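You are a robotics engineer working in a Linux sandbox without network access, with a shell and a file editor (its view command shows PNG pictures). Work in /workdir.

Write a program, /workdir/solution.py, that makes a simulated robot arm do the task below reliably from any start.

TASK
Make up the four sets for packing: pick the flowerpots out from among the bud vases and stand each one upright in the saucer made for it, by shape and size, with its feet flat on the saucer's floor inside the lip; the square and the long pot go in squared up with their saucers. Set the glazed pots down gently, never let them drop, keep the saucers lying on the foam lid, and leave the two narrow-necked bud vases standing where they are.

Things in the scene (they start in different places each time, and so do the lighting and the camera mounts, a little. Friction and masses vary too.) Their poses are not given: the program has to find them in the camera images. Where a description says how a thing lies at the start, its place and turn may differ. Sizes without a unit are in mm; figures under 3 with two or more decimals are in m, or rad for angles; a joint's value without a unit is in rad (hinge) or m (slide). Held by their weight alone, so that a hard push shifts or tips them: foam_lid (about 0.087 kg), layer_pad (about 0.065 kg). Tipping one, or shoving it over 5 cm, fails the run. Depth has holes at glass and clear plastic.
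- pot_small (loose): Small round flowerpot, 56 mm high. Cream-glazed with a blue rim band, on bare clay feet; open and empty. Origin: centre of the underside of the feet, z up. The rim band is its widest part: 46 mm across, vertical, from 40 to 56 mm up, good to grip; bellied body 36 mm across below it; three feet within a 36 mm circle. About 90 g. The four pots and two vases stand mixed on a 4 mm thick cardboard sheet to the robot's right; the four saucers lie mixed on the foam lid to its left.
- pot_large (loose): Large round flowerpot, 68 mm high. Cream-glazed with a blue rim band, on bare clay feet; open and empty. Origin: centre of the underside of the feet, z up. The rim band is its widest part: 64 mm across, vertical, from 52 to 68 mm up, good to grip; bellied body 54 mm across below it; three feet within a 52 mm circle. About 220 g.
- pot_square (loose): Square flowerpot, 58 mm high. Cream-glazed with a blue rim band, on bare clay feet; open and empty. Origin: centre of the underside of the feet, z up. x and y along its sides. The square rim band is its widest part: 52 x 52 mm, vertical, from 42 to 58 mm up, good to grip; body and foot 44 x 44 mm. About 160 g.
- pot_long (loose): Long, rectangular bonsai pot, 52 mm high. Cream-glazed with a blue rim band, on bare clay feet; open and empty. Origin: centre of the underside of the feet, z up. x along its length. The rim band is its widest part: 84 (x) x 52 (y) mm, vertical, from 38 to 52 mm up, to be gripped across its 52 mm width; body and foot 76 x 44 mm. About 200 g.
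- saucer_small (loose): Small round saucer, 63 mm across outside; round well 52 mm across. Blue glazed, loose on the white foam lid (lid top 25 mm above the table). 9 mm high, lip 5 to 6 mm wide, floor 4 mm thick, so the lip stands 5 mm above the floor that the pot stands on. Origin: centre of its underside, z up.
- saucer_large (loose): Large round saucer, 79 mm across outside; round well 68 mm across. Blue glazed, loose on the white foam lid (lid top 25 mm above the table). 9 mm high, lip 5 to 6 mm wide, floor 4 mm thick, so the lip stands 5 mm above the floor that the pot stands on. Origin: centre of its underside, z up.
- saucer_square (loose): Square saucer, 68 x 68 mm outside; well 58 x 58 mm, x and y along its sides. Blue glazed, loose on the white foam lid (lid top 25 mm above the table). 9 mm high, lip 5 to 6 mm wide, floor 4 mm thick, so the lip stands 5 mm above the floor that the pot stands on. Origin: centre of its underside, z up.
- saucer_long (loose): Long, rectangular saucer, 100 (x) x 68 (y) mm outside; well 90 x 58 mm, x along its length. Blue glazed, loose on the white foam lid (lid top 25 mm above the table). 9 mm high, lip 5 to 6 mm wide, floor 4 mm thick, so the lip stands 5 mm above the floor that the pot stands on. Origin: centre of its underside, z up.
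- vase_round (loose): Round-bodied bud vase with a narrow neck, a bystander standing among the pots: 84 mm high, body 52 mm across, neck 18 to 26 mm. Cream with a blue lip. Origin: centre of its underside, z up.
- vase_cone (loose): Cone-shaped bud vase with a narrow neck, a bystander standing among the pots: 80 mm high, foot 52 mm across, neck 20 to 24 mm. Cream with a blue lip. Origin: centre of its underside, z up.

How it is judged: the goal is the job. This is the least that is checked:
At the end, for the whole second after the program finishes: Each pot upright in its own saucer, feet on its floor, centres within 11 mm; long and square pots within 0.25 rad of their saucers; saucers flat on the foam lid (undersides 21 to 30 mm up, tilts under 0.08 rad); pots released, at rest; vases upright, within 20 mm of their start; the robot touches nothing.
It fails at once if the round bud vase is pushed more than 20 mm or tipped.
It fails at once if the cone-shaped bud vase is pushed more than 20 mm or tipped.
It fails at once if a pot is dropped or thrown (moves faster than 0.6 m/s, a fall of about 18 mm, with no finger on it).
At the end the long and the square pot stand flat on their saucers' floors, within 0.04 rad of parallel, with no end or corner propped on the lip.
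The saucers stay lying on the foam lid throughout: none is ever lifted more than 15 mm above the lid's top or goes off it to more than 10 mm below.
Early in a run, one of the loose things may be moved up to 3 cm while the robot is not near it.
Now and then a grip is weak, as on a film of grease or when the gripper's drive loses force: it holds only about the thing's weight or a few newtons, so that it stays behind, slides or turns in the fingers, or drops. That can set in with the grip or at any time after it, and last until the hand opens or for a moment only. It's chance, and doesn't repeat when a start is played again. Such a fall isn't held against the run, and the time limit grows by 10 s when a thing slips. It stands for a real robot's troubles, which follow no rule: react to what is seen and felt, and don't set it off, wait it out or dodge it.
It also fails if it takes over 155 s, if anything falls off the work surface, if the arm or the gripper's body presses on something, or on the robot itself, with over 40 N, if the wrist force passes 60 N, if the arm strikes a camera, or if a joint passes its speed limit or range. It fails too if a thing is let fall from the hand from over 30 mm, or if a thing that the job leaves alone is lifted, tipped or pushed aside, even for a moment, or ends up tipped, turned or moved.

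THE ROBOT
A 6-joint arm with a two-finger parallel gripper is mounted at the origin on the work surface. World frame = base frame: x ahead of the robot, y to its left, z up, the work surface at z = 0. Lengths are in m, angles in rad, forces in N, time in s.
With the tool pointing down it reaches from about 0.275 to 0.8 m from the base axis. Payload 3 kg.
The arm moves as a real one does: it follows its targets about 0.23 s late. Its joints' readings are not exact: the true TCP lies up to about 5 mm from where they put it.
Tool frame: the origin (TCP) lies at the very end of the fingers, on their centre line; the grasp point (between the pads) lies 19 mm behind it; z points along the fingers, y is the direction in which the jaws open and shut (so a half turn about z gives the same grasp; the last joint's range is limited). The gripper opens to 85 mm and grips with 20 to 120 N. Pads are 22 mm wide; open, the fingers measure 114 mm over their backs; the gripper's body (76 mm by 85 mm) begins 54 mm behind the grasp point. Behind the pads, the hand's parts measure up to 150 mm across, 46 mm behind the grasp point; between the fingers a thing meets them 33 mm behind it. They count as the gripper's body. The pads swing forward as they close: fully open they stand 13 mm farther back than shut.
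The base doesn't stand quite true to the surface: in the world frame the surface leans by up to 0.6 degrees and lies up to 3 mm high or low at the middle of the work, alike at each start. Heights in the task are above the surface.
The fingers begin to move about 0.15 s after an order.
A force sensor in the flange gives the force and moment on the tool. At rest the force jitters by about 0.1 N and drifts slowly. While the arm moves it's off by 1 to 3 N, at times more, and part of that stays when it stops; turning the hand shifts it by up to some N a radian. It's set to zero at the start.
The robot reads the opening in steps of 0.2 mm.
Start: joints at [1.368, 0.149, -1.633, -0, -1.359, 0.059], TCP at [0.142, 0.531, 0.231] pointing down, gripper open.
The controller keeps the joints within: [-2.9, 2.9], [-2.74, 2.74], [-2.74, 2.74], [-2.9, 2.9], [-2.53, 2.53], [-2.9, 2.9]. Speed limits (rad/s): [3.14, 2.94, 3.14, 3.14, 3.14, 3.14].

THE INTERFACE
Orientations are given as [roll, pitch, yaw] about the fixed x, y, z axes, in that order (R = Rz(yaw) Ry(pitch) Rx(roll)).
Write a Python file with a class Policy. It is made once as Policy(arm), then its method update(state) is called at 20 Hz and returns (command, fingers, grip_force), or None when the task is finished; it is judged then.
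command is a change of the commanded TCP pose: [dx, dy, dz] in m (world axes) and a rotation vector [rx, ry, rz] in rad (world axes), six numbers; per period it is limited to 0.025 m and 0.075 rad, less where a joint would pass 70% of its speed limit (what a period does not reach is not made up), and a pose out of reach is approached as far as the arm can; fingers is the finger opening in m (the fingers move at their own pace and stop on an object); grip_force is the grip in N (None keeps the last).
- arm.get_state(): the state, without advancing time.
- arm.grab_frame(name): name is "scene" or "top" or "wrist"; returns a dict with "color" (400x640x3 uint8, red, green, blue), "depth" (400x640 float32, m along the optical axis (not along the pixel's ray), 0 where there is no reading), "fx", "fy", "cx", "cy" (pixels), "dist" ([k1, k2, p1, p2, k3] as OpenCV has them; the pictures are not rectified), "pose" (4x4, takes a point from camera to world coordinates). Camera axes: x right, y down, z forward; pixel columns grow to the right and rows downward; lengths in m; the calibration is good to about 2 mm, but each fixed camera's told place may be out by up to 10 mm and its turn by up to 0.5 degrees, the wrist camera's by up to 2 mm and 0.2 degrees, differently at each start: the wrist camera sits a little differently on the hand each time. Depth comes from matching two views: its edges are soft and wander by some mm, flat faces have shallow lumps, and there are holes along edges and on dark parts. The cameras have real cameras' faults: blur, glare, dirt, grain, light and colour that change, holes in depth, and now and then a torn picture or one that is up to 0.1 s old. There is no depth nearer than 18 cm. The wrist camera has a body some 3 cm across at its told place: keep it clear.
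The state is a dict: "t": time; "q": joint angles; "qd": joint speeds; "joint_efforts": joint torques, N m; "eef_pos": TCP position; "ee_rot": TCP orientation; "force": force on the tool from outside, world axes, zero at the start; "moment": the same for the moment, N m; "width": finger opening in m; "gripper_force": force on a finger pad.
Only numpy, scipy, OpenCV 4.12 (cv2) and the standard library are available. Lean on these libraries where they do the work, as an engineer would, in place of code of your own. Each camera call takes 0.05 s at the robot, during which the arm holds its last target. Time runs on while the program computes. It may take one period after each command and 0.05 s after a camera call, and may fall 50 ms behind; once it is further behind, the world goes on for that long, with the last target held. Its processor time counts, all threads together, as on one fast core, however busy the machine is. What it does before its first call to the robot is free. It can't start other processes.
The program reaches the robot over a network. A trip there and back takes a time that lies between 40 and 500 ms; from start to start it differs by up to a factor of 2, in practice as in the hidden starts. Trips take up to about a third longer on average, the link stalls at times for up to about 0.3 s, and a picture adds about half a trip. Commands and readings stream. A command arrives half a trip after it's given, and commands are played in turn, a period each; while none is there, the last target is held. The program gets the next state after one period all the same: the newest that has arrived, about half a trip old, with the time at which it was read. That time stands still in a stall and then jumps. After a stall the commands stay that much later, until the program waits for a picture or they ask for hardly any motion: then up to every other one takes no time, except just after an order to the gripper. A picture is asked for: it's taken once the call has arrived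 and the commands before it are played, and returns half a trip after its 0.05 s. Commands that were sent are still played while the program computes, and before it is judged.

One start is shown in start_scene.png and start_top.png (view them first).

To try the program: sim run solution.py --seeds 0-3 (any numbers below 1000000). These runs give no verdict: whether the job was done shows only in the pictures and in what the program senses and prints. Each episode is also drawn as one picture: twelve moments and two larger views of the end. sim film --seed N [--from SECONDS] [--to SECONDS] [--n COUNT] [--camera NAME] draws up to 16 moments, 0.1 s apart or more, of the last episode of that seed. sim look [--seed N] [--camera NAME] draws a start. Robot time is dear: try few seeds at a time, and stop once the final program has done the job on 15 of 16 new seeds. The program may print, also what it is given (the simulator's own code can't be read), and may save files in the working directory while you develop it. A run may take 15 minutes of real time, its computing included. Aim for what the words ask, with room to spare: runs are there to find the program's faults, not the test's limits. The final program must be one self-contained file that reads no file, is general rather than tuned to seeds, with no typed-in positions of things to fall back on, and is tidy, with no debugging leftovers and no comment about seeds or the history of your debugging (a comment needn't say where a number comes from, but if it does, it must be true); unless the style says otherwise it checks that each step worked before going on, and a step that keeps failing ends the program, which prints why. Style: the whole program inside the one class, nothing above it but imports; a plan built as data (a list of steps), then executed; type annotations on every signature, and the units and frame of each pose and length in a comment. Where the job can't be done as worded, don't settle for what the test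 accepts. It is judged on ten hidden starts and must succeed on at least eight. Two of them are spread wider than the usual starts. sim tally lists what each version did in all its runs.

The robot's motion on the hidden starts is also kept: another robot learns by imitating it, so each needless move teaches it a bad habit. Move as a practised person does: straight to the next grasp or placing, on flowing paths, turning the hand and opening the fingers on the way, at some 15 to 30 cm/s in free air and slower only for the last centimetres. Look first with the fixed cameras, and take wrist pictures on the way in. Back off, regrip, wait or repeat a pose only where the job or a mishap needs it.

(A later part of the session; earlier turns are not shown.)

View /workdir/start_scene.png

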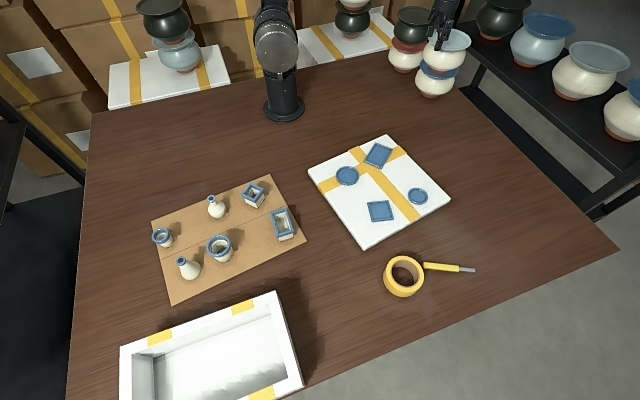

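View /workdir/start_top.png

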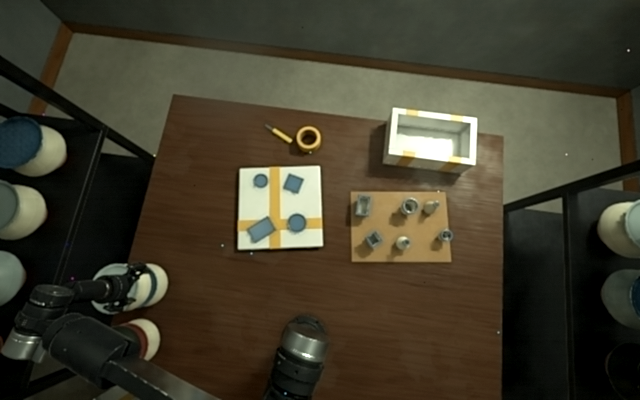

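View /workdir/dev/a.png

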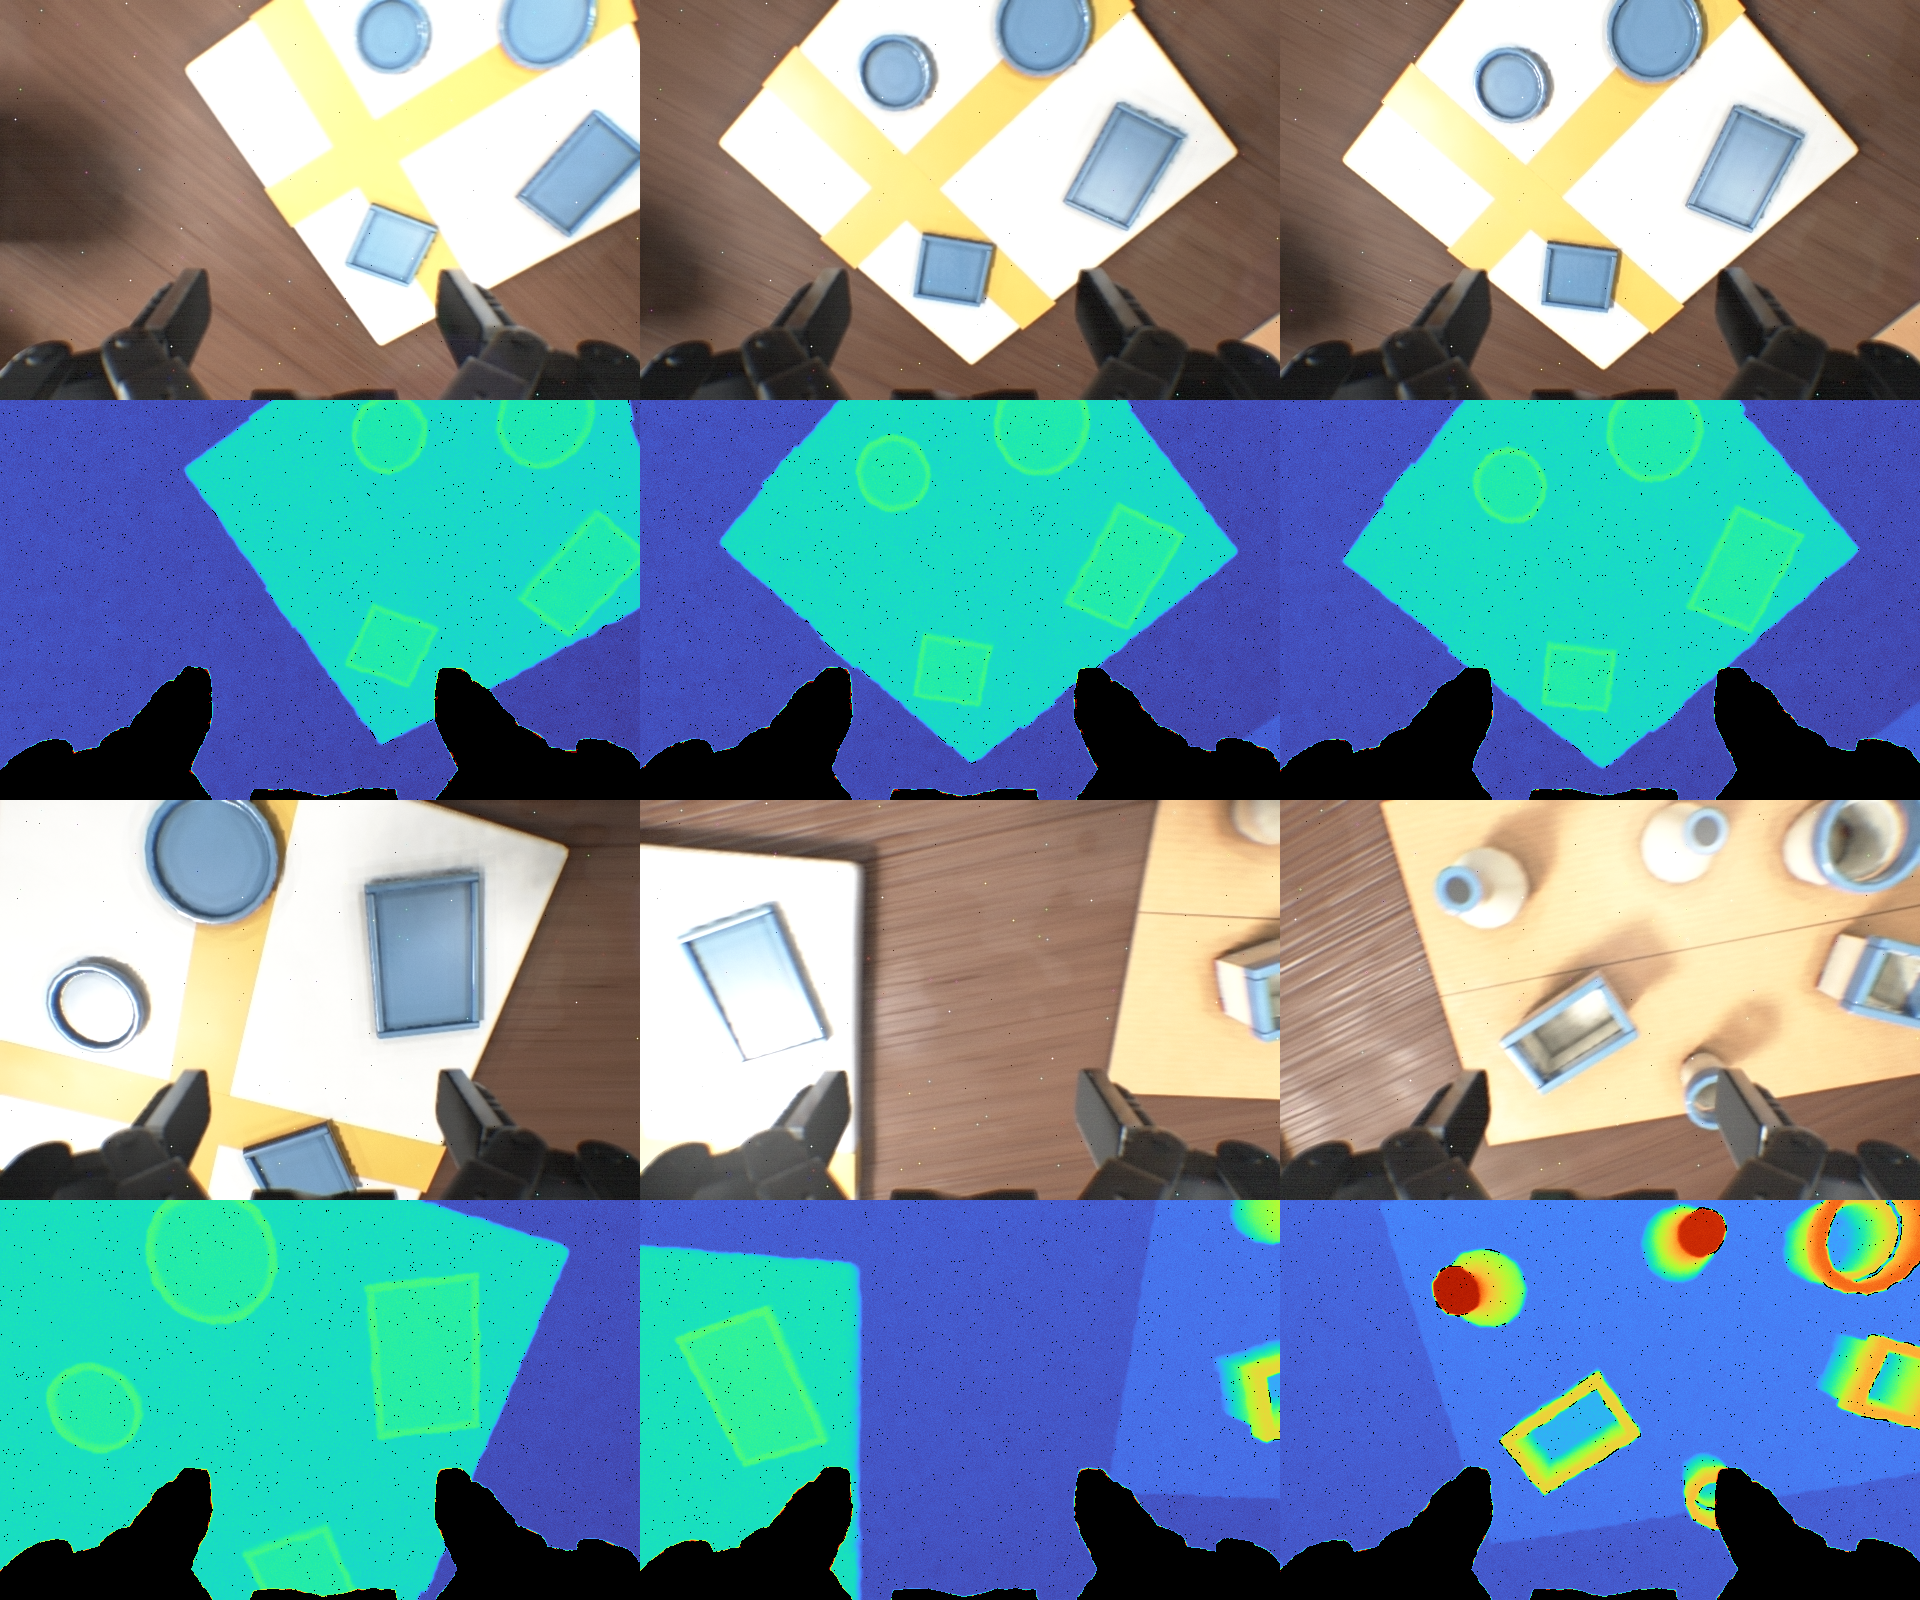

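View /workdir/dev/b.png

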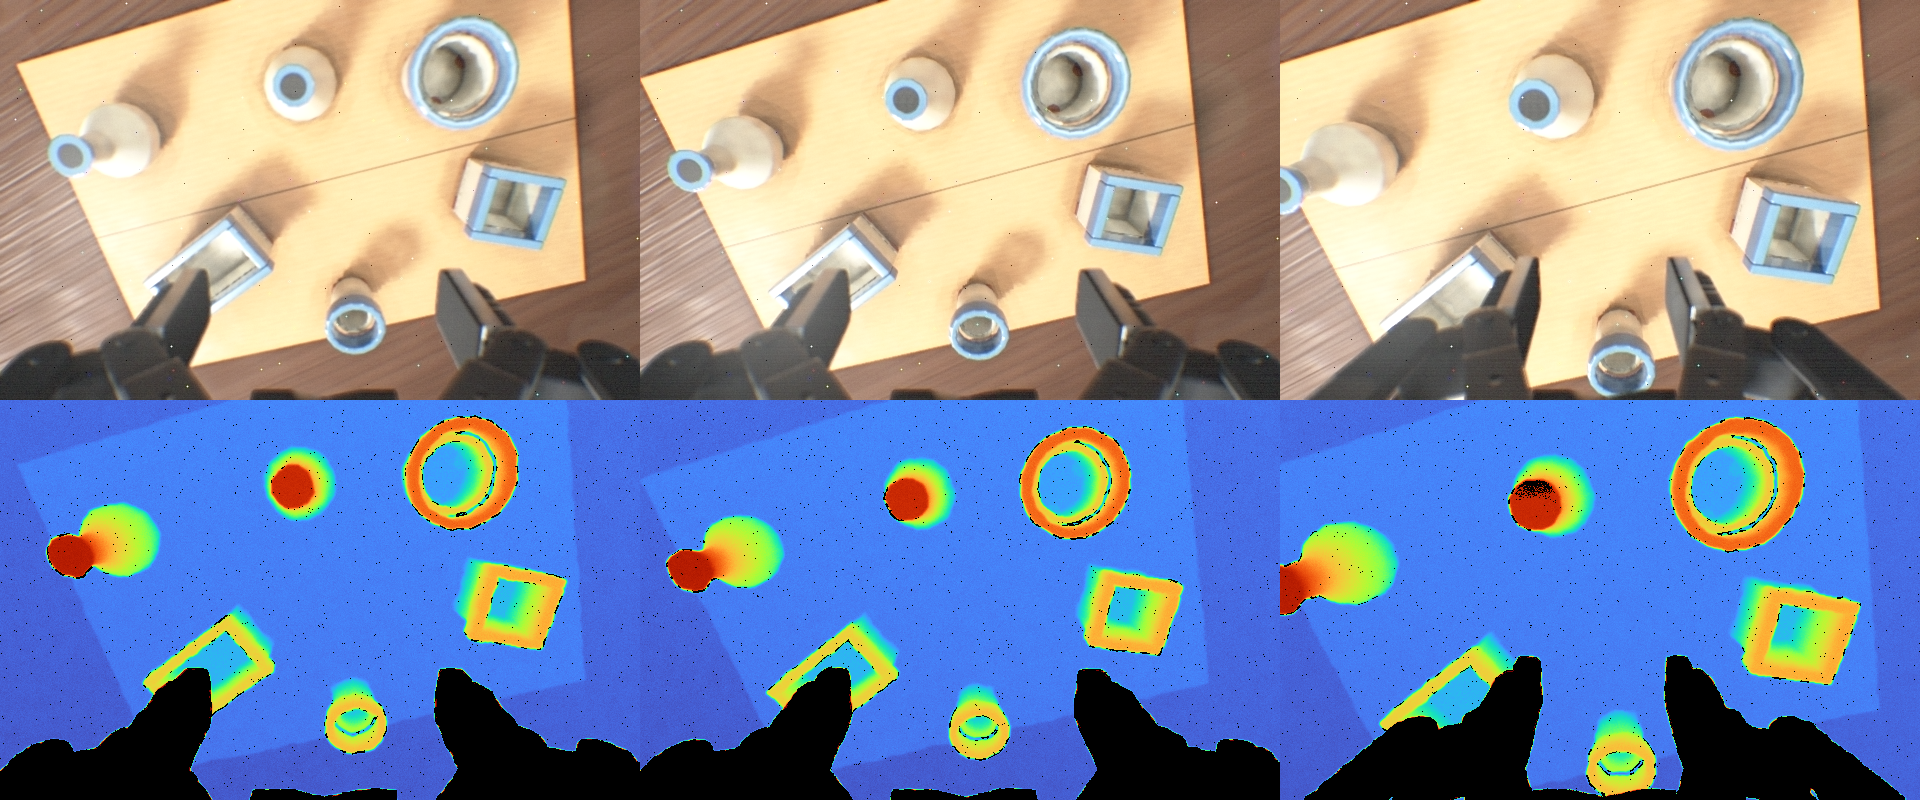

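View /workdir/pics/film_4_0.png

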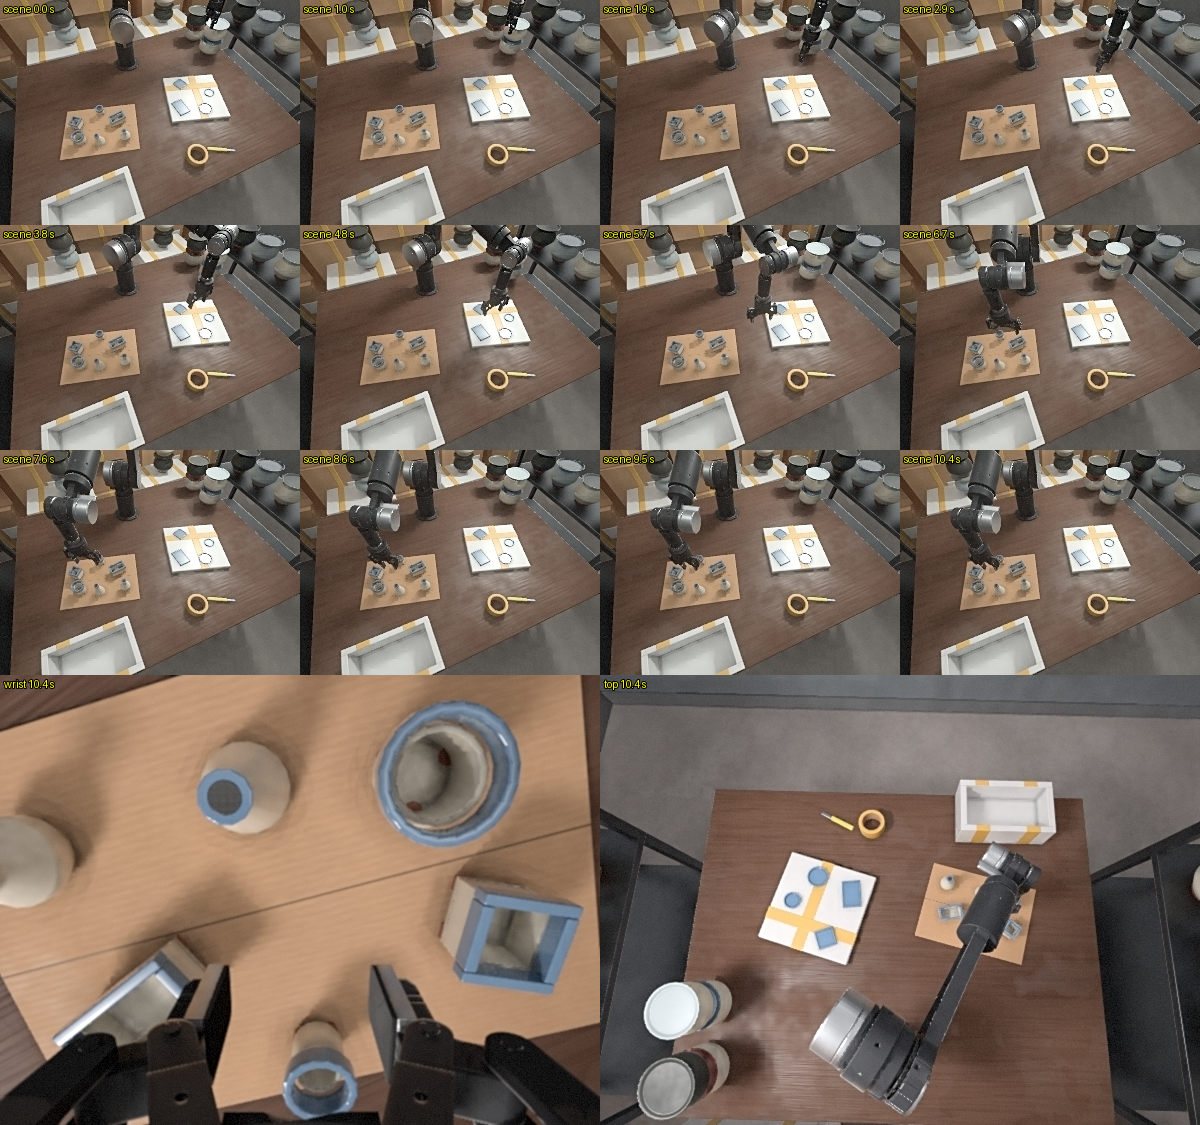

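```bash
cd /workdir && cat > dev/v3.py <<'E'
from u import *
from scipy.optimize import least_squares
fr,log=pickle.load(open('dev/p1_22858.pkl','rb'))
S={'ss':(31.5,31.5,1,34,2.75),'sl':(39.5,39.5,1,34,2.75),'sq':(34,34,0,34,2.5),'sg':(50,34,0,34,2.5),
'ps':(23,23,1,60,3),'pl':(32,32,1,72,3),'pq':(26,26,0,62,3),'pg':(42,26,0,56,3)}
def sd(xy,p,s):
    c,n=np.cos(p[2]),np.sin(p[2]);d=xy-p[:2];u=d[:,0]*c+d[:,1]*n;v=-d[:,0]*n+d[:,1]*c
    return np.hypot(u,v)-s[0] if s[2] else np.maximum(abs(u)-s[0],abs(v)-s[1])
G={'ss':(525,400,0),'sl':(605,325,0),'sq':(365,235,.3),'sg':(540,165,0),'ps':(365,-280,0),'pl':(495,-415,0),'pq':(400,-415,.7),'pg':(455,-205,1.6)}
img=np.zeros((1600,1600,3),np.uint8)
for ki,(k,s) in enumerate(S.items()):
  for fi,f in enumerate(fr):
    P=cloud(f)[f['depth']>0]*1000
    g=np.array(G[k],float)
    P=P[np.hypot(*(P[:,:2]-g[:2]).T)<85]
    if len(P)<200: continue
    base=25 if k[0]=='s' else 4
    m=abs(P[:,2]-base)<8
    A=np.c_[P[:,:2]-g[:2],np.ones(len(P))]
    for it in range(5):
        c=np.linalg.lstsq(A[m],P[m,2],rcond=None)[0];r=P[:,2]-A@c;m=abs(r)<(3,2,1.5,1.2,1)[it]*(1 if f['name']=='wrist' else 2)
    h=r+base
    t=(h>s[3]-(2.7 if k[0]=='s' else 4))&(h<s[3]+6)
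    if t.sum()<15: continue
    xy=P[t,:2]
    for sc in(10,3,1.5):
        g=least_squares(lambda p:sd(xy,p,s)+s[4],g,loss='cauchy',f_scale=sc,x_scale=[1,1,.03]).x
    d=sd(xy,g,s)
    print(k,f['name'],f['tag'],g[:2].round(1),round(g[2],3),'n',t.sum(),'d %.1f %.1f'%(np.median(d),d.std()),'h %.1f'%np.median(h[t]),'plane',c.round(3),'%.2f'%r[m].std())
    if f['name']=='wrist' and fi==(4 if k[0]=='s' else 9) or f['name']=='top':
        d=sd(P[:,:2],g,s);sx=8;sy=20 if k[0]=='s' else 5
        X=(ki%4*400+(d+35)*sx).astype(int);Y=(ki//4*400+(800 if f['name']=='top' else 0)+350-(h-base)*sy*.9).astype(int);m=(d<14)&(X>=0)&(Y>=0)&(Y<1600)
        img[Y[m],X[m]]=255
        if f['name']=='top': img[np.minimum(Y[m]+1,1599),X[m]]=255;img[Y[m],X[m]+1]=255
        cv2.line(img,(ki%4*400+280,0),(ki%4*400+280,1600),(0,0,255))
cv2.imwrite('dev/a.png',img)
E
python3 dev/v3.py
```

View /workdir/dev/a.png

```text
ss top start [491.4 378.2] -2198.167 n 18 d -3.3 9.3 h 31.9 plane [-0.024 -0.024 23.795] 1.07
ss scene start [527.5 389.6] -1858.062 n 18 d 4.6 18.1 h 31.8 plane [-7.0000e-03 -9.0000e-03  2.8357e+01] 1.06
ss wrist move [488.  383.3] 895.889 n 1296 d -3.1 21.1 h 33.2 plane [-0.0000e+00  6.0000e-03  2.4178e+01] 0.52
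ss wrist arr [487.4 382. ] -0.702 n 1446 d -2.8 22.8 h 33.2 plane [-1.0000e-03  2.0000e-03  2.4595e+01] 0.52
ss wrist still [487.4 381.4] 82.252 n 1370 d -2.9 22.9 h 33.3 plane [-0.0000e+00  2.0000e-03  2.4669e+01] 0.52
ss wrist still [487.2 380.6] -1217.25 n 2351 d -2.6 22.5 h 33.3 plane [3.0000e-03 2.0000e-03 2.5327e+01] 0.50
sl top start [583.7 289.6] -69096.231 n 25 d -3.7 15.4 h 32.3 plane [-0.026 -0.044 24.536] 1.13
sl wrist move [582.6 298.2] 254.67 n 427 d -2.7 1.1 h 32.2 plane [6.4000e-02 3.0000e-03 2.8334e+01] 0.55
sl wrist arr [582.4 296.6] -187.094 n 403 d -2.8 1.0 h 32.2 plane [ 5.4000e-02 -1.8000e-02  2.8286e+01] 0.55
sl wrist still [582.3 296.6] -63.939 n 382 d -2.8 1.1 h 32.1 plane [ 5.1000e-02 -2.1000e-02  2.8258e+01] 0.56
sl wrist still [581.4 295.1] -140.5 n 787 d -2.8 1.1 h 32.0 plane [ 0.029 -0.035 27.997] 0.55
sq top start [358.3 244.7] 0.32 n 54 d -7.0 8.6 h 32.1 plane [-1.4000e-02 -1.0000e-02  2.6466e+01] 1.12
sq scene start [353.  245.1] 0.388 n 34 d -2.7 3.5 h 32.4 plane [-2.2000e-02  4.0000e-03  2.9136e+01] 1.04
sq wrist move [355.5 248.9] 0.367 n 1381 d -2.8 8.5 h 32.9 plane [-1.0000e-03  4.0000e-03  2.3661e+01] 0.51
sq wrist arr [354.9 247.6] 0.364 n 1222 d -3.0 3.1 h 32.9 plane [1.0000e-03 3.0000e-03 2.4072e+01] 0.51
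sq wrist still [354.8 247.3] 0.374 n 1234 d -3.3 3.4 h 32.9 plane [2.0000e-03 2.0000e-03 2.4135e+01] 0.51
sq wrist still [354.5 246.4] 0.365 n 1304 d -2.8 4.9 h 33.1 plane [2.0000e-03 3.0000e-03 2.4485e+01] 0.48
sq wrist move [379.6 242.9] -0.188 n 68 d -0.3 16.8 h 35.2 plane [1.0000e-03 1.0000e-03 2.5373e+01] 0.49
sg top start [525.9 147.4] 0.479 n 49 d -4.5 11.0 h 32.1 plane [-2.6000e-02 -8.0000e-03  2.6463e+01] 1.18
sg scene start [517.2 162.5] 0.12 n 34 d -2.9 2.7 h 32.0 plane [-5.3000e-02 -4.0000e-03  2.9257e+01] 1.13
sg wrist move [521.1 167.8] 0.108 n 373 d -2.5 1.1 h 32.0 plane [-1.1000e-02 -5.9000e-02  2.7006e+01] 0.57
sg wrist arr [520.8 166.5] 0.124 n 1577 d -2.8 2.2 h 32.5 plane [-1.3000e-02 -2.0000e-03  2.4545e+01] 0.53
sg wrist still [520.7 166.1] 0.122 n 1588 d -2.7 2.3 h 32.5 plane [-1.2000e-02 -1.0000e-03  2.4667e+01] 0.54
sg wrist still [520.2 165.6] 0.118 n 3857 d -2.8 3.1 h 33.1 plane [-2.0000e-03  2.0000e-03  2.4967e+01] 0.51
sg wrist move [518.1 164.2] 0.121 n 3550 d -2.9 3.9 h 33.2 plane [3.0000e-03 0.0000e+00 2.6184e+01] 0.51
ps scene start [ 363.4 -279.3] 4377.795 n 21 d -5.2 1.9 h 57.3 plane [ 1.100e-02 -5.000e-03  7.257e+00] 1.08
ps wrist move [ 371.2 -279.2] 62.931 n 604 d -3.0 8.2 h 59.2 plane [ 8.000e-03 -5.000e-03  6.179e+00] 0.50
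ps wrist arr [ 370.2 -279.7] 8918.755 n 1174 d -3.2 8.4 h 59.4 plane [ 0.015 -0.008  6.164] 0.51
ps wrist still [ 369.8 -279.7] 190.001 n 1091 d -3.5 6.7 h 59.4 plane [ 0.014 -0.009  6.252] 0.51
ps wrist still [ 370.  -280.1] -5793.631 n 1289 d -3.5 3.0 h 59.2 plane [ 0.008 -0.007  6.529] 0.50
pl scene start [ 498.1 -415.6] -89.92 n 36 d -3.3 9.1 h 69.0 plane [-1.000e-02 -1.000e-03  7.385e+00] 1.06
pl wrist move [ 504.2 -412.5] 1044.179 n 2161 d -3.5 1.6 h 71.2 plane [ 7.000e-03 -6.000e-03  7.856e+00] 0.51
pl wrist arr [ 502.9 -413.2] -370.488 n 3024 d -3.5 1.6 h 71.5 plane [ 7.000e-03 -6.000e-03  8.217e+00] 0.51
pl wrist still [ 502.8 -413.4] -2118.151 n 2859 d -3.6 1.6 h 71.5 plane [ 7.000e-03 -6.000e-03  8.283e+00] 0.51
pl wrist still [ 502.5 -413.5] -956.565 n 4276 d -3.5 1.6 h 71.6 plane [ 7.000e-03 -6.000e-03  8.369e+00] 0.50
pq top start [ 400.5 -411. ] 0.907 n 31 d -2.8 19.8 h 59.6 plane [ 5.000e-03 -2.000e-02  9.334e+00] 1.10
pq scene start [ 399.1 -415.8] 0.859 n 115 d -2.9 19.8 h 60.5 plane [-7.000e-03 -7.000e-03  7.804e+00] 1.05
pq wrist move [ 405.4 -415.8] 0.904 n 2301 d -3.2 14.8 h 61.6 plane [ 7.000e-03 -6.000e-03  7.195e+00] 0.51
pq wrist arr [ 404.9 -416.3] 0.906 n 2963 d -3.1 12.4 h 61.6 plane [ 6.000e-03 -6.000e-03  7.562e+00] 0.51
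pq wrist still [ 404.6 -416.5] 0.917 n 2859 d -3.1 12.0 h 61.5 plane [ 6.000e-03 -6.000e-03  7.634e+00] 0.51
pq wrist still [ 404.4 -416.6] 0.91 n 4022 d -3.0 12.9 h 61.7 plane [ 7.000e-03 -6.000e-03  7.713e+00] 0.50
pg scene start [ 453.8 -201.1] 1.76 n 77 d -3.7 7.4 h 53.7 plane [-0.009 -0.     7.371] 1.04
pg wrist move [ 461.6 -199. ] 1.751 n 1241 d -3.1 2.0 h 55.4 plane [ 6.000e-03 -1.000e-03  4.831e+00] 0.50
pg wrist move [ 458.1 -202. ] 1.748 n 3101 d -3.6 2.2 h 55.5 plane [ 7.000e-03 -5.000e-03  6.491e+00] 0.51
pg wrist arr [ 456.7 -202.5] 1.746 n 2093 d -3.6 2.2 h 55.6 plane [ 8.000e-03 -6.000e-03  6.636e+00] 0.50
pg wrist still [ 456.3 -202.7] 1.75 n 1959 d -3.4 2.3 h 55.6 plane [ 0.007 -0.007  6.642] 0.50
pg wrist still [ 455.9 -203.1] 1.749 n 1475 d -3.0 3.5 h 55.7 plane [ 8.000e-03 -6.000e-03  6.727e+00] 0.49
```

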